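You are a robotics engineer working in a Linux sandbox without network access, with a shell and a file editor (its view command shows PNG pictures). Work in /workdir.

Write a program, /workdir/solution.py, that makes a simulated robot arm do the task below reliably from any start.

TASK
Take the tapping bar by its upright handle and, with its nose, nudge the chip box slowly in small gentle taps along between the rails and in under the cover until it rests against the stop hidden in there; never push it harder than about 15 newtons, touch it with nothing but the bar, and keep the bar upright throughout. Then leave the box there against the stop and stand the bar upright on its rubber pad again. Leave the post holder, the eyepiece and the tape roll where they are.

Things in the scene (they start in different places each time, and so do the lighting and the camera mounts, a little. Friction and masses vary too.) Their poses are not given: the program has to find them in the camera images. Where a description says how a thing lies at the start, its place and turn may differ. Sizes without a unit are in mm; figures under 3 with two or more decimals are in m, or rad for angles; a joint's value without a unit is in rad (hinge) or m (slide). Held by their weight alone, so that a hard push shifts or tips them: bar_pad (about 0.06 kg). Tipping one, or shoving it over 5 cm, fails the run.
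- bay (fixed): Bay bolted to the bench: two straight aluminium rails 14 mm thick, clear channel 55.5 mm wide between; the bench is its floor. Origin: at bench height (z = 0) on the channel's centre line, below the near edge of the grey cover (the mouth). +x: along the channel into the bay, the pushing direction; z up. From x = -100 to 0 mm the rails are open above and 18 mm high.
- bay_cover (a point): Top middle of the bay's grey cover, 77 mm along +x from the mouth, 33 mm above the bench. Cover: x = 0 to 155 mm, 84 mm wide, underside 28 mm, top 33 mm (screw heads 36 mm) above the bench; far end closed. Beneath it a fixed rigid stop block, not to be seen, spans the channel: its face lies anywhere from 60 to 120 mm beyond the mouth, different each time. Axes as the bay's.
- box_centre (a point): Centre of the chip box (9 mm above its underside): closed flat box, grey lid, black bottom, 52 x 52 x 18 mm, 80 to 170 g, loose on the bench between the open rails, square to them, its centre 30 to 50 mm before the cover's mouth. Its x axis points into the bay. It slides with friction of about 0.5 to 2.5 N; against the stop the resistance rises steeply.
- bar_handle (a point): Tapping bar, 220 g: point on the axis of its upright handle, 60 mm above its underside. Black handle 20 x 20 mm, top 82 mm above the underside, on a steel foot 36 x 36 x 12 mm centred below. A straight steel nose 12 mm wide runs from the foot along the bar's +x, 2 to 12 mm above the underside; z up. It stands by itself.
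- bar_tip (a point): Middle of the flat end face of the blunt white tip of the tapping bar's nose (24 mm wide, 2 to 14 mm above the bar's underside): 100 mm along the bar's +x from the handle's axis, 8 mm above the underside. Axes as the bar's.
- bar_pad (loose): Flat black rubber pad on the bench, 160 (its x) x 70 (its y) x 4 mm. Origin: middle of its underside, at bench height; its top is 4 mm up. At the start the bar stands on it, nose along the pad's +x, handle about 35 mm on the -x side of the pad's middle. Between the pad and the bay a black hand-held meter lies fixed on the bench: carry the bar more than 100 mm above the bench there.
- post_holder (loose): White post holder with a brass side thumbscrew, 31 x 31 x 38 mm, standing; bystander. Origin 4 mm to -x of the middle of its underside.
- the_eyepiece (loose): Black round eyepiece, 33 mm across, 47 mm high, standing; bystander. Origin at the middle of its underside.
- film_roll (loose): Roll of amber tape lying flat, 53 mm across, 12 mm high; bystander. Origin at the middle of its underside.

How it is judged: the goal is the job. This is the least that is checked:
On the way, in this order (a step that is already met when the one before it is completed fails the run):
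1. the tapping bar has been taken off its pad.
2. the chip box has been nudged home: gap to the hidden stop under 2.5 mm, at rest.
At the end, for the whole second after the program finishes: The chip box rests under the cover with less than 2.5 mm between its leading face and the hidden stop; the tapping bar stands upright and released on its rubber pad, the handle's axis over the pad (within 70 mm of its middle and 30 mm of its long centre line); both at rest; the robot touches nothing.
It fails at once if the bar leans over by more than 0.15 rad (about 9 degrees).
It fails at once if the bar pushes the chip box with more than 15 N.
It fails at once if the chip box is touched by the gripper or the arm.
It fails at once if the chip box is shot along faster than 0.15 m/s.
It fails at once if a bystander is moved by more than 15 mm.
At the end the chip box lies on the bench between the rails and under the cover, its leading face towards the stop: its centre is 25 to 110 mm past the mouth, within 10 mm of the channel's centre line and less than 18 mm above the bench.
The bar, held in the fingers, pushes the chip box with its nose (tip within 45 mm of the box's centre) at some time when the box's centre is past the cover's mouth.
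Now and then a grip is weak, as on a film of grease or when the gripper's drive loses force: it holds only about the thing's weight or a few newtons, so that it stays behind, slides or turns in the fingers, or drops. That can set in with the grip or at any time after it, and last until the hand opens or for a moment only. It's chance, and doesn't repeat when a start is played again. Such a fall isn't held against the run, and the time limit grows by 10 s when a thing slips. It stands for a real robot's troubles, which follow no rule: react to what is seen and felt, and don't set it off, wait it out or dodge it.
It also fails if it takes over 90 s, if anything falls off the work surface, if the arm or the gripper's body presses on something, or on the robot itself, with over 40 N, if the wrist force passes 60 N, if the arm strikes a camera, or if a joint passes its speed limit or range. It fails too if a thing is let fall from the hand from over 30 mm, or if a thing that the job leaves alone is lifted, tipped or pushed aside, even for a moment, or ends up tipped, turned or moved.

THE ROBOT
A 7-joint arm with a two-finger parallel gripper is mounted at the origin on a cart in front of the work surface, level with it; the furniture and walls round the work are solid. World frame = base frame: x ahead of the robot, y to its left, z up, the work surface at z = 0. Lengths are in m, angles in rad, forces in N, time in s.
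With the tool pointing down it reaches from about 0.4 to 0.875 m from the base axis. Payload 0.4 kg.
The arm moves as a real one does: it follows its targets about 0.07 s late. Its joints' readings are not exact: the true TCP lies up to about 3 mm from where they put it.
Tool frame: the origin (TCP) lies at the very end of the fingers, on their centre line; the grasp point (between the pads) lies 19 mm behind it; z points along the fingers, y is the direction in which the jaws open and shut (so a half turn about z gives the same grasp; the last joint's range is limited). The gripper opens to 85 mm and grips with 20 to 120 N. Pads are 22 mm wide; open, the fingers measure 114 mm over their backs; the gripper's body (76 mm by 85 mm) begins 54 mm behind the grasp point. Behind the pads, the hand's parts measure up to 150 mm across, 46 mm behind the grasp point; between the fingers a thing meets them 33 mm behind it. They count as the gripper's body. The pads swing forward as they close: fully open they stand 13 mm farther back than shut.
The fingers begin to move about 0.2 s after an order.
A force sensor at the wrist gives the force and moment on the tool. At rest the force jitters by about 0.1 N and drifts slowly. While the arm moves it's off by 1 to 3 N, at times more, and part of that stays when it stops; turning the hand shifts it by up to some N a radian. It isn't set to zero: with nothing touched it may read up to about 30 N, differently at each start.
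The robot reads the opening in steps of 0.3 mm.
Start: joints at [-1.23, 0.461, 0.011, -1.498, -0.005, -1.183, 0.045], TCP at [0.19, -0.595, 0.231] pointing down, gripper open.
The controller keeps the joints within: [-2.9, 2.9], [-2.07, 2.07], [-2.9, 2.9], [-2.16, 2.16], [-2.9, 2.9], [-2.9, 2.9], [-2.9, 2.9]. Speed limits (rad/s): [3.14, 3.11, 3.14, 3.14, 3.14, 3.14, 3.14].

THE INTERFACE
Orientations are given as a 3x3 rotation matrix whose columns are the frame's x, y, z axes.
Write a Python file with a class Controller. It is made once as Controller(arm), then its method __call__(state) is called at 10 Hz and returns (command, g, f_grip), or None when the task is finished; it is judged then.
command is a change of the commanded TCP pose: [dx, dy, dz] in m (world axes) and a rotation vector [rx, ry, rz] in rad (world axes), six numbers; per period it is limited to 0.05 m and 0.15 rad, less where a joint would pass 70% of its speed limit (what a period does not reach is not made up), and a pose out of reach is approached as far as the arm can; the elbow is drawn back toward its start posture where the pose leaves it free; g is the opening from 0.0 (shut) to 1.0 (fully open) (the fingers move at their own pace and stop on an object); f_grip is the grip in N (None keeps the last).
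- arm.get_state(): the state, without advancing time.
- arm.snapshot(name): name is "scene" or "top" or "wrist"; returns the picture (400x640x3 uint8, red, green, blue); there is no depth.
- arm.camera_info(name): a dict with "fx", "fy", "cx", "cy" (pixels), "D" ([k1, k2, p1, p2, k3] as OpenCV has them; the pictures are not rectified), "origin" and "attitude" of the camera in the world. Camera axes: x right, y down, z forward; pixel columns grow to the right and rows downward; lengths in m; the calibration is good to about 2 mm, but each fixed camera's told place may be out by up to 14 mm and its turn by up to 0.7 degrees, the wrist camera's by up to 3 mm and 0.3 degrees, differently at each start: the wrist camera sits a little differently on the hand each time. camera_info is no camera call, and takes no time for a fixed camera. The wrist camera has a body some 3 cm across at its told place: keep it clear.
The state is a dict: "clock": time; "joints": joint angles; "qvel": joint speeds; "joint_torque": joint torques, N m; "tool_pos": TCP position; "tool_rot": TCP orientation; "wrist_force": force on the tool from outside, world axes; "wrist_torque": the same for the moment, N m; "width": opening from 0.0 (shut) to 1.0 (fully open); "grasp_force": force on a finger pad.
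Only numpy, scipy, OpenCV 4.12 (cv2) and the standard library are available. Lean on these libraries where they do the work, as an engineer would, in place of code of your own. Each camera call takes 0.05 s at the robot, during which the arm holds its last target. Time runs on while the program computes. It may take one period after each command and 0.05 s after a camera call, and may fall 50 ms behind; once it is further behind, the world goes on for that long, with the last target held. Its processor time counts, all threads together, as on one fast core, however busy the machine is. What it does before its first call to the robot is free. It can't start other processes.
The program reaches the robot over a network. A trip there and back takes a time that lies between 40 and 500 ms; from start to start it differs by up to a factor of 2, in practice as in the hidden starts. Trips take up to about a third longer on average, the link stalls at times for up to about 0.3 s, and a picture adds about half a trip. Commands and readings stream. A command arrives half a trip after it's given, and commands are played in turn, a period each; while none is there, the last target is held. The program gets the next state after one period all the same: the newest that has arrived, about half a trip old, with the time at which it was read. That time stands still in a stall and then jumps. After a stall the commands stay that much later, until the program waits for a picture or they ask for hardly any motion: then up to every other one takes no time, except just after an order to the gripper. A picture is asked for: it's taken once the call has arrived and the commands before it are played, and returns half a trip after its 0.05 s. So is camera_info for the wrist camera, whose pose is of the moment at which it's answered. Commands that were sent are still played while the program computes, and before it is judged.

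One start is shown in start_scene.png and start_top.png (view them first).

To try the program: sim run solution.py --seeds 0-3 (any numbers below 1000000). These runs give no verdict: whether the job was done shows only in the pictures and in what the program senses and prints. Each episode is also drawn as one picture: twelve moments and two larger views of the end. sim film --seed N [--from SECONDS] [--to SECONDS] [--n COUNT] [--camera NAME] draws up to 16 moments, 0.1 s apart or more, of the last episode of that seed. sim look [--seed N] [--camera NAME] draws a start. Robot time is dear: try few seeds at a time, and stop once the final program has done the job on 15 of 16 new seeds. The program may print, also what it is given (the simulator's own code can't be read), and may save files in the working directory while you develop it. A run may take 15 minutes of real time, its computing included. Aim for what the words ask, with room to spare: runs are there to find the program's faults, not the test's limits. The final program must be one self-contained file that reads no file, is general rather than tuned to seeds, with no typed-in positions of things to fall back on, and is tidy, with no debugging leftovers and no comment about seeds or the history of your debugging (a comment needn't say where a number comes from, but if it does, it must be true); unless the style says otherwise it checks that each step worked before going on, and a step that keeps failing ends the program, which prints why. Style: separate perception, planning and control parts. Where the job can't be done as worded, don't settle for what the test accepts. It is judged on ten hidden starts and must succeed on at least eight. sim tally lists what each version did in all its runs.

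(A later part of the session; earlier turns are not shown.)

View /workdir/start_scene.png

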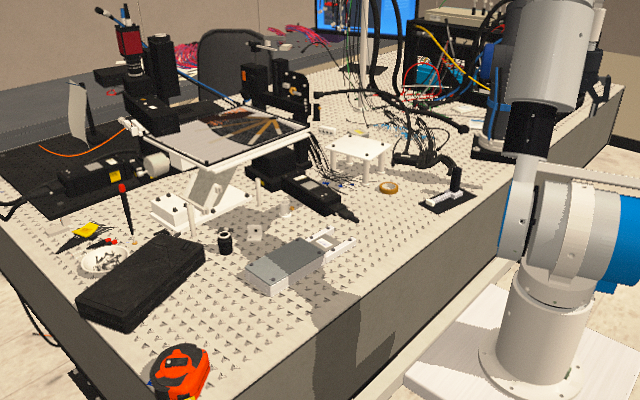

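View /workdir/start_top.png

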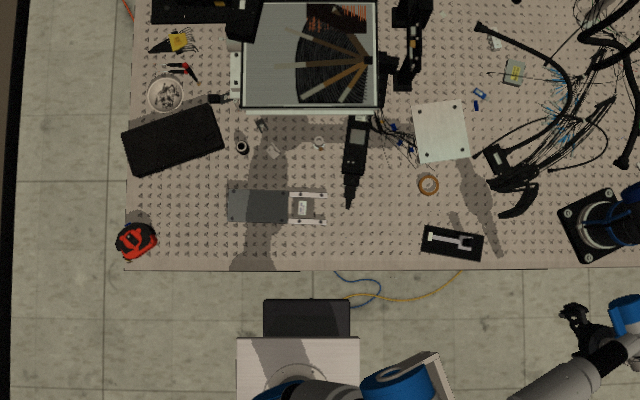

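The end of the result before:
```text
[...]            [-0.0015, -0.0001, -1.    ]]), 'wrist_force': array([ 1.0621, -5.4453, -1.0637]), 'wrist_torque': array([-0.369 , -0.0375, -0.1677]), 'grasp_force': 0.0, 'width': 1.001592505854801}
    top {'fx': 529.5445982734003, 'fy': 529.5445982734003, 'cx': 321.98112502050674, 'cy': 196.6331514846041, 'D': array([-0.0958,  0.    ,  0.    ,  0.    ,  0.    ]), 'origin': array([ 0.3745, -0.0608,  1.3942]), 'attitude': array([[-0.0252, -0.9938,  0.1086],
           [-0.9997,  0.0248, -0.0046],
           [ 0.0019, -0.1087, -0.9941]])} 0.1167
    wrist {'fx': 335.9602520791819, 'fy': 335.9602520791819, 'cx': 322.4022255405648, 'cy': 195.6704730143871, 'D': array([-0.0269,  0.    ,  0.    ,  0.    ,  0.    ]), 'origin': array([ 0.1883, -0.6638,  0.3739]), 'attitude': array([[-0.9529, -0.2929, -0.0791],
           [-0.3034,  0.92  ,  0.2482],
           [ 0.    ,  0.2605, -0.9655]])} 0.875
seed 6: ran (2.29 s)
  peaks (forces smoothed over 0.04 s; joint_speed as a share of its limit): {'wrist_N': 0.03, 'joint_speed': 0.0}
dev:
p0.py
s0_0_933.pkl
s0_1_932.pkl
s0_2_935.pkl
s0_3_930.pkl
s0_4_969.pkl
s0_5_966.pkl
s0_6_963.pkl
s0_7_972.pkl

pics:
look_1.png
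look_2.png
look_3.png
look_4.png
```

```bash
cd /workdir; cat > dev/u.py <<'E'
import numpy as np, cv2, pickle, glob
np.set_printoptions(precision=4, suppress=True, linewidth=160)
def proj(i,P):
    p=(P-i['origin'])@i['attitude']; x=p[...,0]/p[...,2]; y=p[...,1]/p[...,2]
    r=1+i['D'][0]*(x*x+y*y)
    return np.stack([i['fx']*x*r+i['cx'],i['fy']*y*r+i['cy']],-1)
def ortho(i,im,x0,x1,y0,y1,z,res):
    X,Y=np.meshgrid(np.arange(x1,x0,-res),np.arange(y1,y0,-res),indexing='ij')
    uv=proj(i,np.stack([X,Y,X*0+z],-1)).astype(np.float32)
    return cv2.remap(im,uv[...,0],uv[...,1],cv2.INTER_CUBIC)
E
cat > dev/a.py <<'E'
from u import *
o=[]
for f in sorted(glob.glob('s0_*')):
    d=pickle.load(open(f,'rb')); i,im=d['top']
    o.append(ortho(i,im,.2,.6,-.65,.25,.015,.001))
    print(d['scene'][0]['origin'])
cv2.imwrite('o.png',np.vstack([np.hstack(o[k:k+2]) for k in (0,2,4,6)])[...,::-1])
i=d['wrist'][0];s=d['st'];R=s['tool_rot'];print(R.T@(i['origin']-s['tool_pos']),R.T@i['attitude'])
print(d['scene'][0])
E
cd dev; python3 a.py
```

View /workdir/dev/o.png

```text
[-0.1165  0.6387  0.6326]
[-0.1018  0.6398  0.6221]
[-0.1287  0.6253  0.6277]
[-0.1215  0.6191  0.6271]
[-0.1018  0.6537  0.6513]
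[-0.1107  0.6518  0.625 ]
[-0.1109  0.6471  0.6509]
[-0.1375  0.6324  0.619 ]
[ 0.0648  0.0224 -0.1435] [[-0.0006 -0.9659 -0.2591]
 [ 1.     -0.0006 -0.    ]
 [-0.0001 -0.2591  0.9659]]
{'fx': 485.0266029913044, 'fy': 485.0266029913044, 'cx': 329.77899785800474, 'cy': 200.7349400568276, 'D': array([-0.0426,  0.    ,  0.    ,  0.    ,  0.    ]), 'origin': array([-0.1375,  0.6324,  0.619 ]), 'attitude': array([[-0.7394, -0.3205,  0.5921],
       [-0.6732,  0.3657, -0.6427],
       [-0.0105, -0.8738, -0.4862]])}
```

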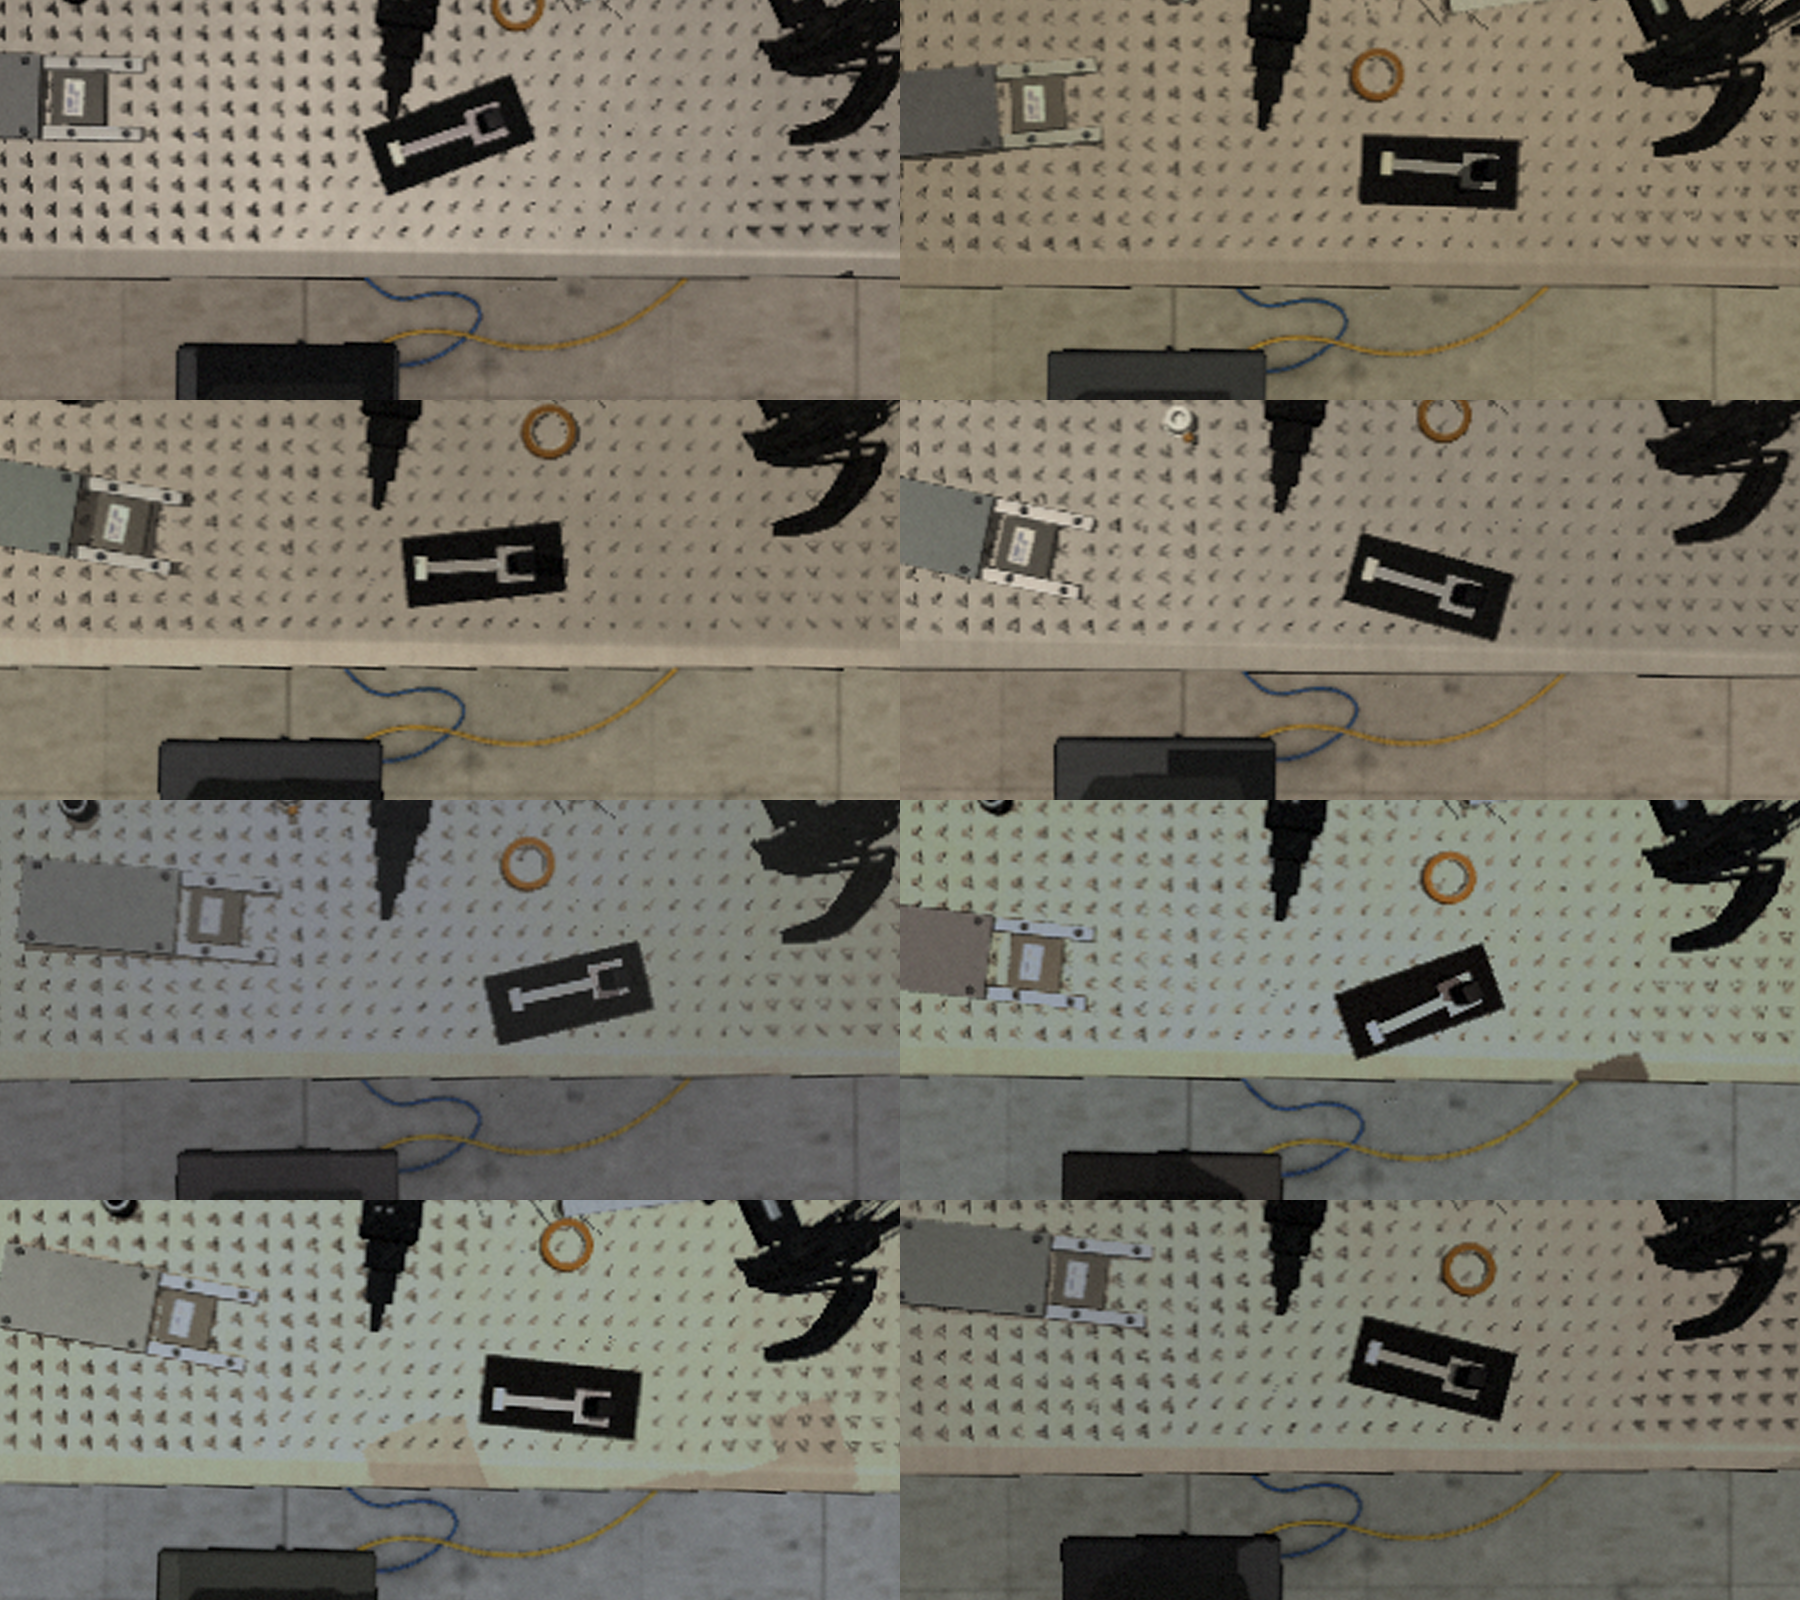

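```bash
cd /workdir/dev; cat > coarse.py <<'E'
import numpy as np, cv2
cv2.setNumThreads(1)
def proj(i,P):
    p=(P-i['origin'])@i['attitude']; x=p[...,0]/p[...,2]; y=p[...,1]/p[...,2]
    r=1+i['D'][0]*(x*x+y*y)
    return np.stack([i['fx']*x*r+i['cx'],i['fy']*y*r+i['cy']],-1)
RES=.0025
def plan(i,im,z,c=(.55,-.05),half=.55):
    a=np.arange(-half,half,RES)
    X,Y=np.meshgrid(a+c[0],a+c[1])
    uv=proj(i,np.stack([X,Y,X*0+z],-1)).astype(np.float32)
    return cv2.remap(im,uv[...,0],uv[...,1],cv2.INTER_LINEAR),np.array(c)-half
def paint(rects,ext,yaw,n):
    a=(np.arange(n*3)-(n*3-1)/2)*RES/3
    X,Y=np.meshgrid(a,a); c,s=np.cos(yaw),np.sin(yaw)
    x,y=c*X+s*Y,-s*X+c*Y
    t=np.zeros_like(x,np.float32)
    for x0,x1,y0,y1,v in rects: t[(x>=x0)&(x<x1)&(y>=y0)&(y<y1)]=v
    return cv2.resize(t,(n,n),interpolation=cv2.INTER_AREA)
def find_pad(i,im):
    g,o=plan(i,cv2.cvtColor(im,cv2.COLOR_RGB2GRAY),.01)
    g=g[:,110:300]; o=o+[110*RES,0]
    g=np.clip(g.astype(np.float32)/np.median(g),0,.8)
    best=(-1e9,)
    for yaw in np.radians(np.arange(0,360,6)):
        t=paint([(-.088,.088,-.043,.043,1),(-.08,.08,-.035,.035,-.5),(-.053,-.017,-.018,.018,.5),(-.017,.055,-.006,.006,2),(.055,.065,-.012,.012,2)],0,yaw,81)
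        m=t!=0; t[m]-=t[m].mean()
        r=cv2.matchTemplate(g,t,cv2.TM_CCORR)/np.abs(t).sum()
        _,v,_,l=cv2.minMaxLoc(r)
        if v>best[0]: best=(v,*(o+(np.array(l)+40)*RES),yaw)
    return best
def find_bay(i,im):
    g,o=plan(i,cv2.cvtColor(im,cv2.COLOR_RGB2GRAY),.026)
    g=g[:,110:300]; o=o+[110*RES,0]
    g=np.log(g.astype(np.float32)+8)
    gx=cv2.Sobel(g,cv2.CV_32F,1,0)/8; gy=cv2.Sobel(g,cv2.CV_32F,0,1)/8
    res=[]
    w=.0016
    L=[(-.1,.155,s*.042-w,s*.042+w,1) for s in(-1,1)]+[(-.1,0,s*.028-w,s*.028+w,1) for s in(-1,1)]+[(.01,.145,-.033,.033,-.25)]
    A=[(x-w,x+w,-.042,.042,1) for x in (0,.155)]+[(.01,.145,-.033,.033,-.25)]
    sh=lambda R:[(a-.0275,b-.0275,c,d,v) for a,b,c,d,v in R]
    for yaw in np.radians(np.arange(0,360,3)):
        c,s=np.cos(yaw),np.sin(yaw)
        a=np.abs(c*gx+s*gy); b=np.abs(-s*gx+c*gy); n=a+b+.02
        d=(b-a)/n; 
        r=cv2.matchTemplate(d,np.maximum(paint(sh(L),0,yaw,111),0)-np.maximum(paint(sh(A),0,yaw,111),0),cv2.TM_CCORR)
        r+=cv2.matchTemplate((a+b)/n,np.minimum(paint(sh(L),0,yaw,111),0),cv2.TM_CCORR)
        _,v,_,l=cv2.minMaxLoc(r)
        res.append((v,*(o+(np.array(l)+55)*RES-.0275*np.array([c,s])),yaw))
    res.sort(reverse=True)
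    return res[0],[r for r in res if abs(r[3]-res[0][3])>.3][0]
if __name__=='__main__':
    import glob,pickle,time
    np.set_printoptions(precision=3,suppress=True)
    for f in sorted(glob.glob('s0_*')):
        d=pickle.load(open(f,'rb'));t=time.time()
        print(np.array(find_pad(*d['top'])),*np.array(find_bay(*d['top'])),time.time()-t)
E
python3 coarse.py
```

```text
Traceback (most recent call last):
  File "/workdir/dev/coarse.py", line 57, in <module>
    print(np.array(find_pad(*d['top'])),*np.array(find_bay(*d['top'])),time.time()-t)
                   ~~~~~~~~^^^^^^^^^^^
  File "/workdir/dev/coarse.py", line 28, in find_pad
    r=cv2.matchTemplate(g,t,cv2.TM_CCORR)/np.abs(t).sum()
      ~~~~~~~~~~~~~~~~~^^^^^^^^^^^^^^^^^^
cv2.error: OpenCV(4.12.0) /io/opencv/modules/imgproc/src/templmatch.cpp:1168: error: (-215:Assertion failed) (depth == CV_8U || depth == CV_32F) && type == _templ.type() && _img.dims() <= 2 in function 'matchTemplate'
```

```bash
cd /workdir/dev; sed -i 's/g=np.clip(g.astype(np.float32)\/np.median(g),0,.8)/g=np.clip(g\/np.median(g),0,.8).astype(np.float32)/; s/c,s=np.cos(yaw),np.sin(yaw)$/c,s=float(np.cos(yaw)),float(np.sin(yaw))/' coarse.py; python3 coarse.py
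```

```text
[ 0.282  0.465 -0.2    1.885] [74.835  0.504  0.21   1.518] [-0.475  0.511  0.362  4.66 ] 0.6666622161865234
[ 0.241  0.43  -0.293  1.466] [45.559  0.49   0.153  1.676] [-35.105   0.48    0.307   4.817] 0.6472272872924805
[ 0.289  0.435 -0.233  1.676] [34.898  0.484  0.176  1.361] [-29.463   0.512   0.33    4.555] 0.6473824977874756
[ 0.276  0.413 -0.278  1.257] [65.198  0.462  0.166  1.361] [-1.239  0.489  0.32   4.555] 0.5615935325622559
[ 0.2   0.41 -0.32  1.78] [27.885  0.487  0.07   1.466] [-48.471   0.496   0.23    4.66 ] 0.6056356430053711
[ 0.194  0.393 -0.275  1.99 ] [36.704  0.442  0.158  1.466] [-18.678   0.464   0.315   4.555] 0.6286225318908691
[ 0.228  0.4   -0.31   1.466] [23.93   0.489  0.098  1.361] [-27.846   0.521   0.249   4.503] 0.6128242015838623
[ 0.291  0.432 -0.283  1.361] [42.467  0.522  0.105  1.466] [-19.898   0.543   0.257   4.608] 0.5842618942260742
```

```bash
cd /workdir/dev; (sed '/^if __name__/,$d' coarse.py; cat <<'E'
import pickle,os
from scipy.spatial.transform import Rotation as Rot
np.set_printoptions(precision=4,suppress=True)
def down(yaw):
    c,s=np.cos(yaw),np.sin(yaw)
    return np.array([[s,-c,0],[-c,-s,0],[0,0,-1.]])
class Controller:
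    def __init__(s,arm): s.arm=arm; s.g=s.run(); s.p=None
    def __call__(s,st):
        s.st=st
        if s.p is None: s.p=st['tool_pos'].copy(); s.R=st['tool_rot'].copy()
        c=next(s.g,None)
        return None if c is None else (c,1.0,None)
    def move(s,p,R,v=.25):
        d=p-s.p; r=Rot.from_matrix(R@s.R.T).as_rotvec()
        n=int(max(np.linalg.norm(d)/v,np.linalg.norm(r)/.8)*10)+3
        u=np.linspace(0,1,n+1); u=np.diff(u*u*(3-2*u))
        for k in u: yield np.r_[d*k,r*k]
        s.p,s.R=p,R
        for k in range(8):
            yield np.zeros(6)
            print(round(s.st['clock'],2),(s.st['tool_pos']-p)*1e3,s.st['wrist_force'])
        print('rot',Rot.from_matrix(s.st['tool_rot']@R.T).as_rotvec(),s.st['joints'])
    def shot(s):
        return s.arm.camera_info('wrist'),s.arm.snapshot('wrist'),s.st
    def run(s):
        top=s.arm.camera_info('top'),s.arm.snapshot('top')
        pad=find_pad(*top); bay=find_bay(*top)[0]
        D={'top':top,'pad':pad,'bay':bay}
        e=lambda a:np.array([np.cos(a),np.sin(a),0])
        yield from s.move(np.r_[pad[1:3],.15]-.035*e(pad[3]),down(pad[3]))
        D['w1']=s.shot()
        yield from s.move(np.r_[bay[1:3],.15]-.03*e(bay[3]),down(bay[3]))
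        D['w2']=s.shot()
        pickle.dump(D,open('/workdir/dev/s1_%d.pkl'%os.getpid(),'wb'))
E
) > p1.py; cd ..; sim run dev/p1.py --seeds 4-7 | head -50; cd dev; cat > a.py <<'E'
from u import *
o=[]
for f in sorted(glob.glob('s1_*')):
    d=pickle.load(open(f,'rb')); o.append(np.hstack([d['w1'][1],d['w2'][1]]))
cv2.imwrite('o.png',np.vstack(o)[...,::-1])
E
python3 a.py
```

View /workdir/dev/o.png

```text
seed 4: ran (8.07 s, 0.62 s of it while the program computed)
  peaks (forces smoothed over 0.04 s; joint_speed as a share of its limit): {'wrist_N': 2.17, 'joint_speed': 0.26}
  printed:
    2.58 [-0.4796 -2.5248  5.1049] [-4.6253 -0.6301 -1.8018]
    2.67 [2.3601 0.8587 3.2707] [-4.3485 -0.3691 -1.2817]
    2.77 [0.3653 0.9033 1.2392] [-5.257 -0.676 -1.335]
    2.87 [-1.5019  0.7313 -0.0035] [-5.0435 -0.6874 -2.1704]
    2.98 [-1.4973  0.4572 -0.1765] [-4.7748 -0.0707 -1.7614]
    3.08 [-0.7643  0.0752  0.2211] [-4.6778 -0.5374 -1.6084]
    3.16 [-0.3926 -0.1244  0.4435] [-4.8083 -0.8584 -1.3389]
    3.27 [-0.1256 -0.2809  0.5952] [-4.7791 -0.5515 -1.584 ]
    rot [-0.0002 -0.0012  0.0002] [-0.7903  0.3401  0.1479 -1.8832 -0.061  -0.9216 -0.509 ]
    5.58 [ -4.3326 -16.1529   2.6458] [-4.2492  0.8775 -0.748 ]
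    5.68 [-1.868  -4.3225  2.4058] [-4.2989  0.1623 -0.8594]
    5.78 [-0.5053  0.5901  1.7506] [-4.8703 -0.2382 -1.2824]
    5.89 [-0.1193 -0.7142  1.224 ] [-5.1217 -1.0787 -1.8954]
    5.97 [-0.0851 -1.3415  1.0325] [-4.8131 -0.8597 -1.7479]
    6.08 [ 0.022  -1.1984  0.9396] [-4.906  -0.6251 -1.6601]
    6.19 [ 0.0566 -0.825   0.8432] [-5.162  -0.6118 -1.6138]
    6.28 [ 0.0654 -0.6419  0.8006] [-5.2846 -0.8313 -1.5488]
    rot [-0.0006 -0.0016 -0.0005] [ 0.0754  0.2749  0.137  -1.9753 -0.0489 -0.8929  0.4482]
seed 5: ran (8.92 s, 0.57 s of it while the program computed)
  peaks (forces smoothed over 0.04 s; joint_speed as a share of its limit): {'wrist_N': 2.0, 'joint_speed': 0.37}
  printed:
    3.23 [-2.9625 -6.2399  6.0067] [ 1.207  -6.2945  0.4774]
    3.33 [ 1.3592 -0.5377  3.7425] [ 0.9206 -5.9963  0.0387]
    3.43 [0.7075 0.6443 1.6634] [ 0.4751 -6.2181 -1.0709]
    3.52 [-1.1268  0.7271  0.2187] [ 0.9833 -5.9349 -1.4352]
    3.62 [-1.8664  0.6198 -0.3693] [ 0.505  -6.1242 -1.2745]
    3.68 [-1.4713  0.3393 -0.1548] [ 1.0405 -5.8249 -1.0619]
    3.83 [-0.5186 -0.1094  0.3966] [ 0.9747 -6.2708 -1.3162]
    3.92 [-0.2539 -0.2454  0.5533] [ 0.6503 -6.1548 -1.1002]
    rot [ 0.0007 -0.0009  0.0002] [-0.7507  0.3081  0.1823 -1.9296 -0.0684 -0.9095 -0.9535]
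    6.47 [-1.41   -3.0323  1.0134] [ 1.3241 -5.6947 -1.7201]
    6.58 [-0.8022  0.948   0.9518] [ 0.9245 -5.5472 -1.0148]
    6.68 [-0.2455 -0.4649  0.9273] [ 0.9137 -5.6421 -1.0302]
    6.78 [ 0.1684 -1.4015  0.9685] [ 0.6523 -6.0781 -1.1277]
    6.88 [ 0.1866 -1.1371  0.8987] [ 0.9342 -5.7115 -1.2834]
    6.97 [ 0.1548 -0.8557  0.8332] [ 0.8687 -5.7549 -1.1022]
    7.08 [ 0.1222 -0.6568  0.7975] [ 0.8075 -5.8876 -1.3221]
    7.17 [ 0.1054 -0.5674  0.7828] [ 0.545  -5.759  -0.9621]
    rot [-0.0005 -0.0016 -0.0003] [ 0.2438  0.2245  0.1069 -2.0438 -0.0323 -0.8734  0.4742]
seed 6: ran (8.42 s, 0.54 s of it while the program computed)
  peaks (forces smoothed over 0.04 s; joint_speed as a share of its limit): {'wrist_N': 1.39, 'joint_speed': 0.29}
  printed:
    2.89 [-5.4303 -7.7016  7.6651] [-4.2241  5.3189  0.0206]
    3.0 [ 0.2511 -1.1591  3.8862] [-3.1338  6.0295  0.1529]
    3.1 [1.4085 1.2641 1.4861] [-2.7388  6.549   0.7812]
    3.17 [-0.0307  1.3449  0.3247] [-2.9854  6.5231  1.0794]
    3.29 [-1.6628  0.8418 -0.4246] [-3.3376  5.9162  0.4974]
```

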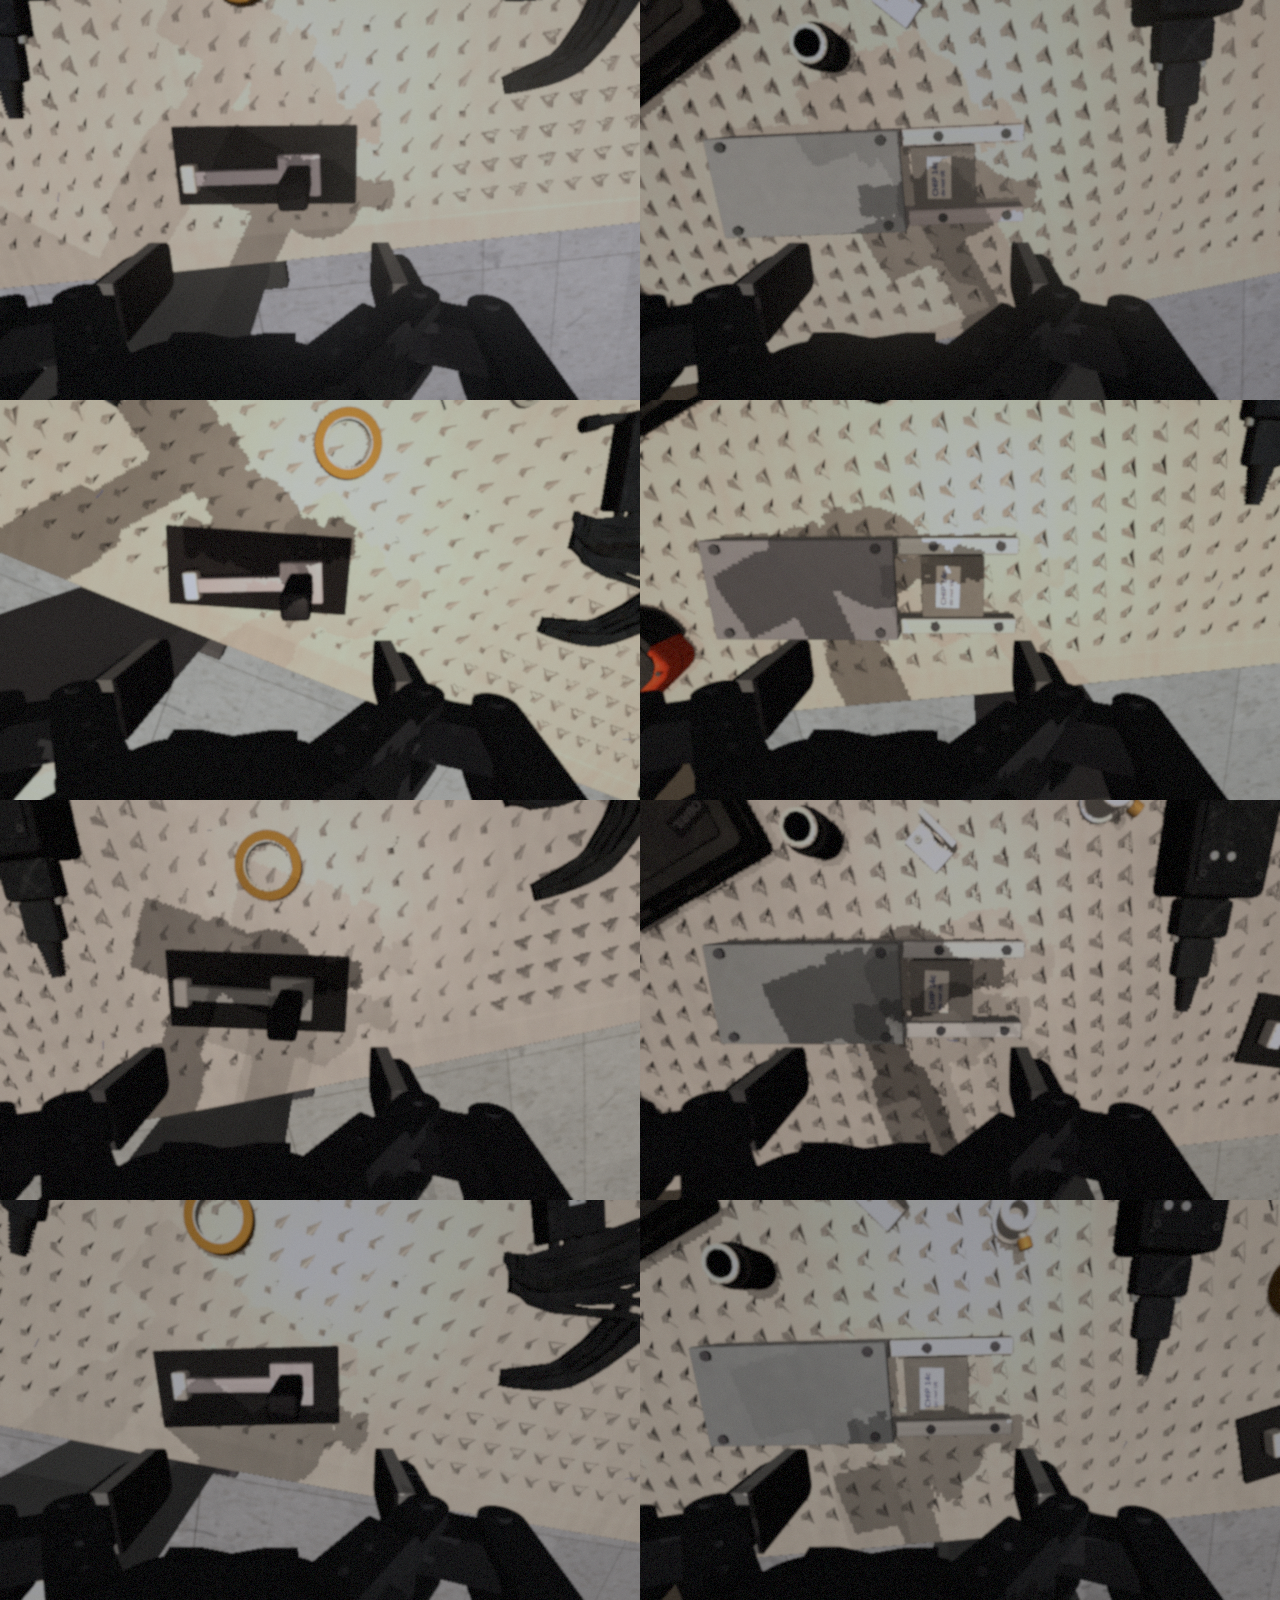

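```bash
cd /workdir/dev; cat > perc.py <<'E'
"""Nudge the chip box home against the hidden stop with the tapping bar."""
import itertools

import cv2
import numpy as np
from scipy.optimize import minimize
from scipy.spatial.transform import Rotation

cv2.setNumThreads(1)

# ----------------------------------------------------------------------------
# Geometry. Poses are 4x4 matrices; shapes are blocks (x0, x1, y0, y1, z0, z1).
# ----------------------------------------------------------------------------
MM = 1e-3
PAD = MM * np.array([[-80, 80, -35, 35, 0, 4]])
BAR = MM * np.array([[-18, 18, -18, 18, 0, 12],         # foot
                     [18, 90, -6, 6, 2, 12],            # nose
                     [90, 100, -12, 12, 2, 14],         # tip
                     [-10, 10, -10, 10, 12, 82]])       # handle
BAY = MM * np.array([[0, 155, -42, 42, 28, 33],         # cover
                     [0, 155, -41.75, -27.75, 0, 28],   # walls
                     [0, 155, 27.75, 41.75, 0, 28],
                     [-100, 0, -41.75, -27.75, 0, 18],  # open rails
                     [-100, 0, 27.75, 41.75, 0, 18]])
BOX = MM * np.array([[-26, 26, -26, 26, 0, 18]])


def pose(x=0.0, y=0.0, z=0.0, yaw=0.0):
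    return rigid(Rotation.from_rotvec([0, 0, yaw]).as_matrix(), [x, y, z])


def rigid(rotation, position):
    T = np.eye(4)
    T[:3, :3], T[:3, 3] = rotation, position
    return T


def inv(T):
    return rigid(T[:3, :3].T, -T[:3, :3].T @ T[:3, 3])


def apply(T, points):
    return points @ T[:3, :3].T + T[:3, 3]


def yaw_of(T):
    return np.arctan2(T[1, 0], T[0, 0])


# ----------------------------------------------------------------------------
# Perception
# ----------------------------------------------------------------------------
class View:
    """One picture with the calibration and pose of the camera that took it."""

    def __init__(self, image, info, camera_pose):
        self.image, self.info, self.pose = image, info, camera_pose
        self.grey = cv2.cvtColor(image, cv2.COLOR_RGB2GRAY).astype(np.float32)
        self.log = np.log(self.grey + np.float32(15))
        self._gradients = {}

    def pixels(self, p):
        """Pixel coordinates of points given in the camera's frame."""
        c = self.info
        x, y = p[..., 0] / p[..., 2], p[..., 1] / p[..., 2]
        scale = 1 + float(c["D"][0]) * (x * x + y * y)
        return ((c["fx"] * x * scale + c["cx"]).astype(np.float32),
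                (c["fy"] * y * scale + c["cy"]).astype(np.float32))

    def project(self, world_points):
        return self.pixels(apply(inv(self.pose), world_points))

    def gradients(self, blur):
        """Gradient of log brightness, scaled so that a step reads about its height."""
        if blur not in self._gradients:
            smooth = cv2.GaussianBlur(self.log, (0, 0), blur)
            gain = 2.5 * np.hypot(blur, 1.0) / 8
            self._gradients[blur] = cv2.merge([cv2.Sobel(smooth, cv2.CV_32F, 1, 0, scale=gain),
                                               cv2.Sobel(smooth, cv2.CV_32F, 0, 1, scale=gain)])
        return self._gradients[blur]


def hidden(points, eye, blocks):
    """Which points cannot be seen from the eye because a block is in the way."""
    ray = (eye - points)[:, None, :] + 1e-12
    t0 = (blocks[:, 0::2] + 0.2 * MM - points[:, None, :]) / ray
    t1 = (blocks[:, 1::2] - 0.2 * MM - points[:, None, :]) / ray
    enter, leave = np.minimum(t0, t1).max(-1), np.maximum(t0, t1).min(-1)
    return ((enter < leave) & (leave > 0) & (enter < 1)).any(-1)


class EdgeFit:
    """Aligns the visible edges of a shape with the brightness steps in a view.

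    Edges are cut into short pieces. The gradient is averaged with its sign along
    a piece, which mutes the holes in the bench, and then counted without sign.
    """
    PIECE, SAMPLES = 14 * MM, 4

    def __init__(self, view, blocks, guess, occluders=()):
        self.view, self.guess = view, guess
        points = self._edge_pieces(blocks)
        flat = apply(guess, points.reshape(-1, 3))
        u, v = view.project(flat)
        height, width = view.grey.shape
        unseen = (u < 2) | (v < 2) | (u > width - 3) | (v > height - 3)
        for shape, T in ((blocks, guess), *occluders):
            unseen |= hidden(apply(inv(T), flat), (inv(T) @ view.pose)[:3, 3], shape)
        uv = np.stack([u, v], -1).reshape(-1, self.SAMPLES, 2)
        along = uv[:, -1] - uv[:, 0]
        length = np.linalg.norm(along, axis=1)
        keep = ~unseen.reshape(-1, self.SAMPLES).any(1) & (length > 2)
        self.points = points[keep].reshape(-1, 3).astype(np.float32)
        self.along = along[keep] / length[keep, None]
        self.weight = length[keep] / max(length[keep].sum(), 1e-9)

    def _edge_pieces(self, blocks):
        pieces = []
        for block in blocks:
            corners = np.array(list(itertools.product(*block.reshape(3, 2))))
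            for a, b in itertools.combinations(corners, 2):
                if np.count_nonzero(a != b) == 1:
                    n = max(1, round(np.linalg.norm(b - a) / self.PIECE)) * self.SAMPLES
                    t = (np.arange(n)[:, None] + 0.5) / n
                    pieces.append((a + t * (b - a)).reshape(-1, self.SAMPLES, 3))
        return np.concatenate(pieces)

    def _steps(self, offsets, blur):
        """Brightness step across each piece, for each offset (shift, rotation vector)."""
        to_camera = inv(self.view.pose) @ self.guess
        R = to_camera[:3, :3] @ Rotation.from_rotvec(offsets[:, 3:]).as_matrix()
        t = apply(to_camera, offsets[:, :3])
        p = R.astype(np.float32) @ self.points.T + t.astype(np.float32)[:, :, None]
        u, v = self.view.pixels(p.transpose(0, 2, 1))
        g = cv2.remap(self.view.gradients(blur), u, v, cv2.INTER_LINEAR)
        g = g.reshape(len(offsets), -1, self.SAMPLES, 2)
        g = sum(g[:, :, k] for k in range(self.SAMPLES)) / self.SAMPLES
        return np.abs(g[..., 0] * self.along[:, 1] - g[..., 1] * self.along[:, 0])

    def _score(self, offsets, blur):
        steps = self._steps(offsets, blur)
        return np.sqrt(steps + np.float32(0.02)) @ self.weight

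    def solve(self, span):
        """Best pose within +-span (x, y, z, roll, pitch, yaw) and its share of edges found."""
        if len(self.weight) < 4:
            return self.guess, 0.0
        span = np.asarray(span, float)
        free = span > 0
        radius = np.linalg.norm(self.points[:, :2], axis=1).max()
        pitch = 2.5 * MM * np.array([1, 1, 2, 1 / 0.04, 1 / radius, 1.2 / radius])
        counts = np.ceil(span / pitch).astype(int)
        axes = [np.linspace(-s, s, 2 * n + 1) for s, n in zip(span, counts)]
        grid = np.stack(np.meshgrid(*axes), -1).reshape(-1, 6)
        scores = np.concatenate([self._score(grid[k:k + 1000], 1.6)
                                 for k in range(0, len(grid), 1000)])

        def offset(x):
            full = np.zeros((1, 6))
            full[0, free] = x * pitch[free]
            return full

        results = []
        for start in grid[np.argsort(-scores)[:3]][:, free] / pitch[free]:
            simplex = np.vstack([start, start + 0.4 * np.eye(len(start))])
            results.append(minimize(lambda x: -self._score(offset(x), 0.7)[0], start, method="Nelder-Mead",
                                    options=dict(initial_simplex=simplex, xatol=0.03, fatol=1e-3)))
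        best = offset(min(results, key=lambda r: r.fun).x)
        found = float((self._steps(best, 0.7)[0] > 0.08) @ self.weight)
        change = rigid(Rotation.from_rotvec(best[0, 3:]).as_matrix(), best[0, :3])
        return self.guess @ change, found


E
cat > draw.py <<'E'
def draw(view,items,crop=None,S=3):
    im=cv2.resize(view.image,None,fx=S,fy=S,interpolation=cv2.INTER_CUBIC)
    im=(255*(im/255.)**.7).astype(np.uint8)
    for k,(blocks,T) in enumerate(items):
        f=EdgeFit(view,blocks,T)
        u,v=view.project(apply(T,f.points))
        for a,b in zip(u,v): cv2.circle(im,(int(round((a+.5)*S-.5)),int(round((b+.5)*S-.5))),1,[(255,0,0),(0,200,0),(0,0,255)][k%3],-1)
    if crop: im=im[crop[2]*S:crop[3]*S,crop[0]*S:crop[1]*S]
    return im
E
cat > a.py <<'E'
exec(open('perc.py').read());exec(open('draw.py').read())
import glob,pickle,time
np.set_printoptions(precision=4,suppress=True)
o=[]
V=lambda w:View(w[1],w[0],rigid(w[0]['attitude'],w[0]['origin']))
for f in sorted(glob.glob('s1_*')):
    d=pickle.load(open(f,'rb')); v1,v2=V(d['w1']),V(d['w2']);t=time.time()
    p=d['pad'];pad,q=EdgeFit(v1,PAD,pose(p[1],p[2],0,p[3])).solve([.03,.03,0,0,0,.1])
    bar,q2=EdgeFit(v1,BAR,pad@pose(-.035,0,.004)).solve([.015,.015,0,0,0,.15]);t1=time.time()
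    p=d['bay'];bay,q3=EdgeFit(v2,BAY,pose(p[1],p[2],0,p[3])).solve([.03,.03,0,0,0,.08])
    box,q4=EdgeFit(v2,BOX,bay@pose(-.04),[(BAY,bay)]).solve([.012,0,0,0,0,0])
    print(q,q2,q3,q4,(inv(pad)@bar)[:3,3],yaw_of(inv(pad)@bar),(inv(bay)@box)[:3,3],t1-t,time.time()-t1)
    o.append(np.hstack([draw(v1,[(PAD,pad),(BAR,bar)],(140,380,110,250)),draw(v2,[(BAY,bay),(BOX,box)],(40,400,110,250))]))
cv2.imwrite('o.png',np.vstack(o)[...,::-1])
E
python3 a.py
```

View /workdir/dev/o.png

```text
0.9771517515182495 1.0 0.7687588334083557 0.7031940221786499 [-0.0303  0.006   0.004 ] 0.028708746826198277 [-0.0314 -0.      0.    ] 0.055562734603881836 0.10687112808227539
0.9771526455879211 1.0 0.8671209216117859 0.8108696937561035 [-0.0397  0.0054  0.004 ] 0.09010369152128515 [-0.0442  0.      0.    ] 0.046430110931396484 0.1019127368927002
1.0000001192092896 0.9677996039390564 0.846152126789093 0.7470966577529907 [-0.0318  0.0018  0.004 ] -0.020412948509653982 [-0.0303  0.      0.    ] 0.05119013786315918 0.08535242080688477
1.0 1.0 0.7988588809967041 0.6200610995292664 [-0.0399 -0.0042  0.004 ] -0.021183520682908432 [-0.0388  0.      0.    ] 0.044225454330444336 0.08345985412597656
```

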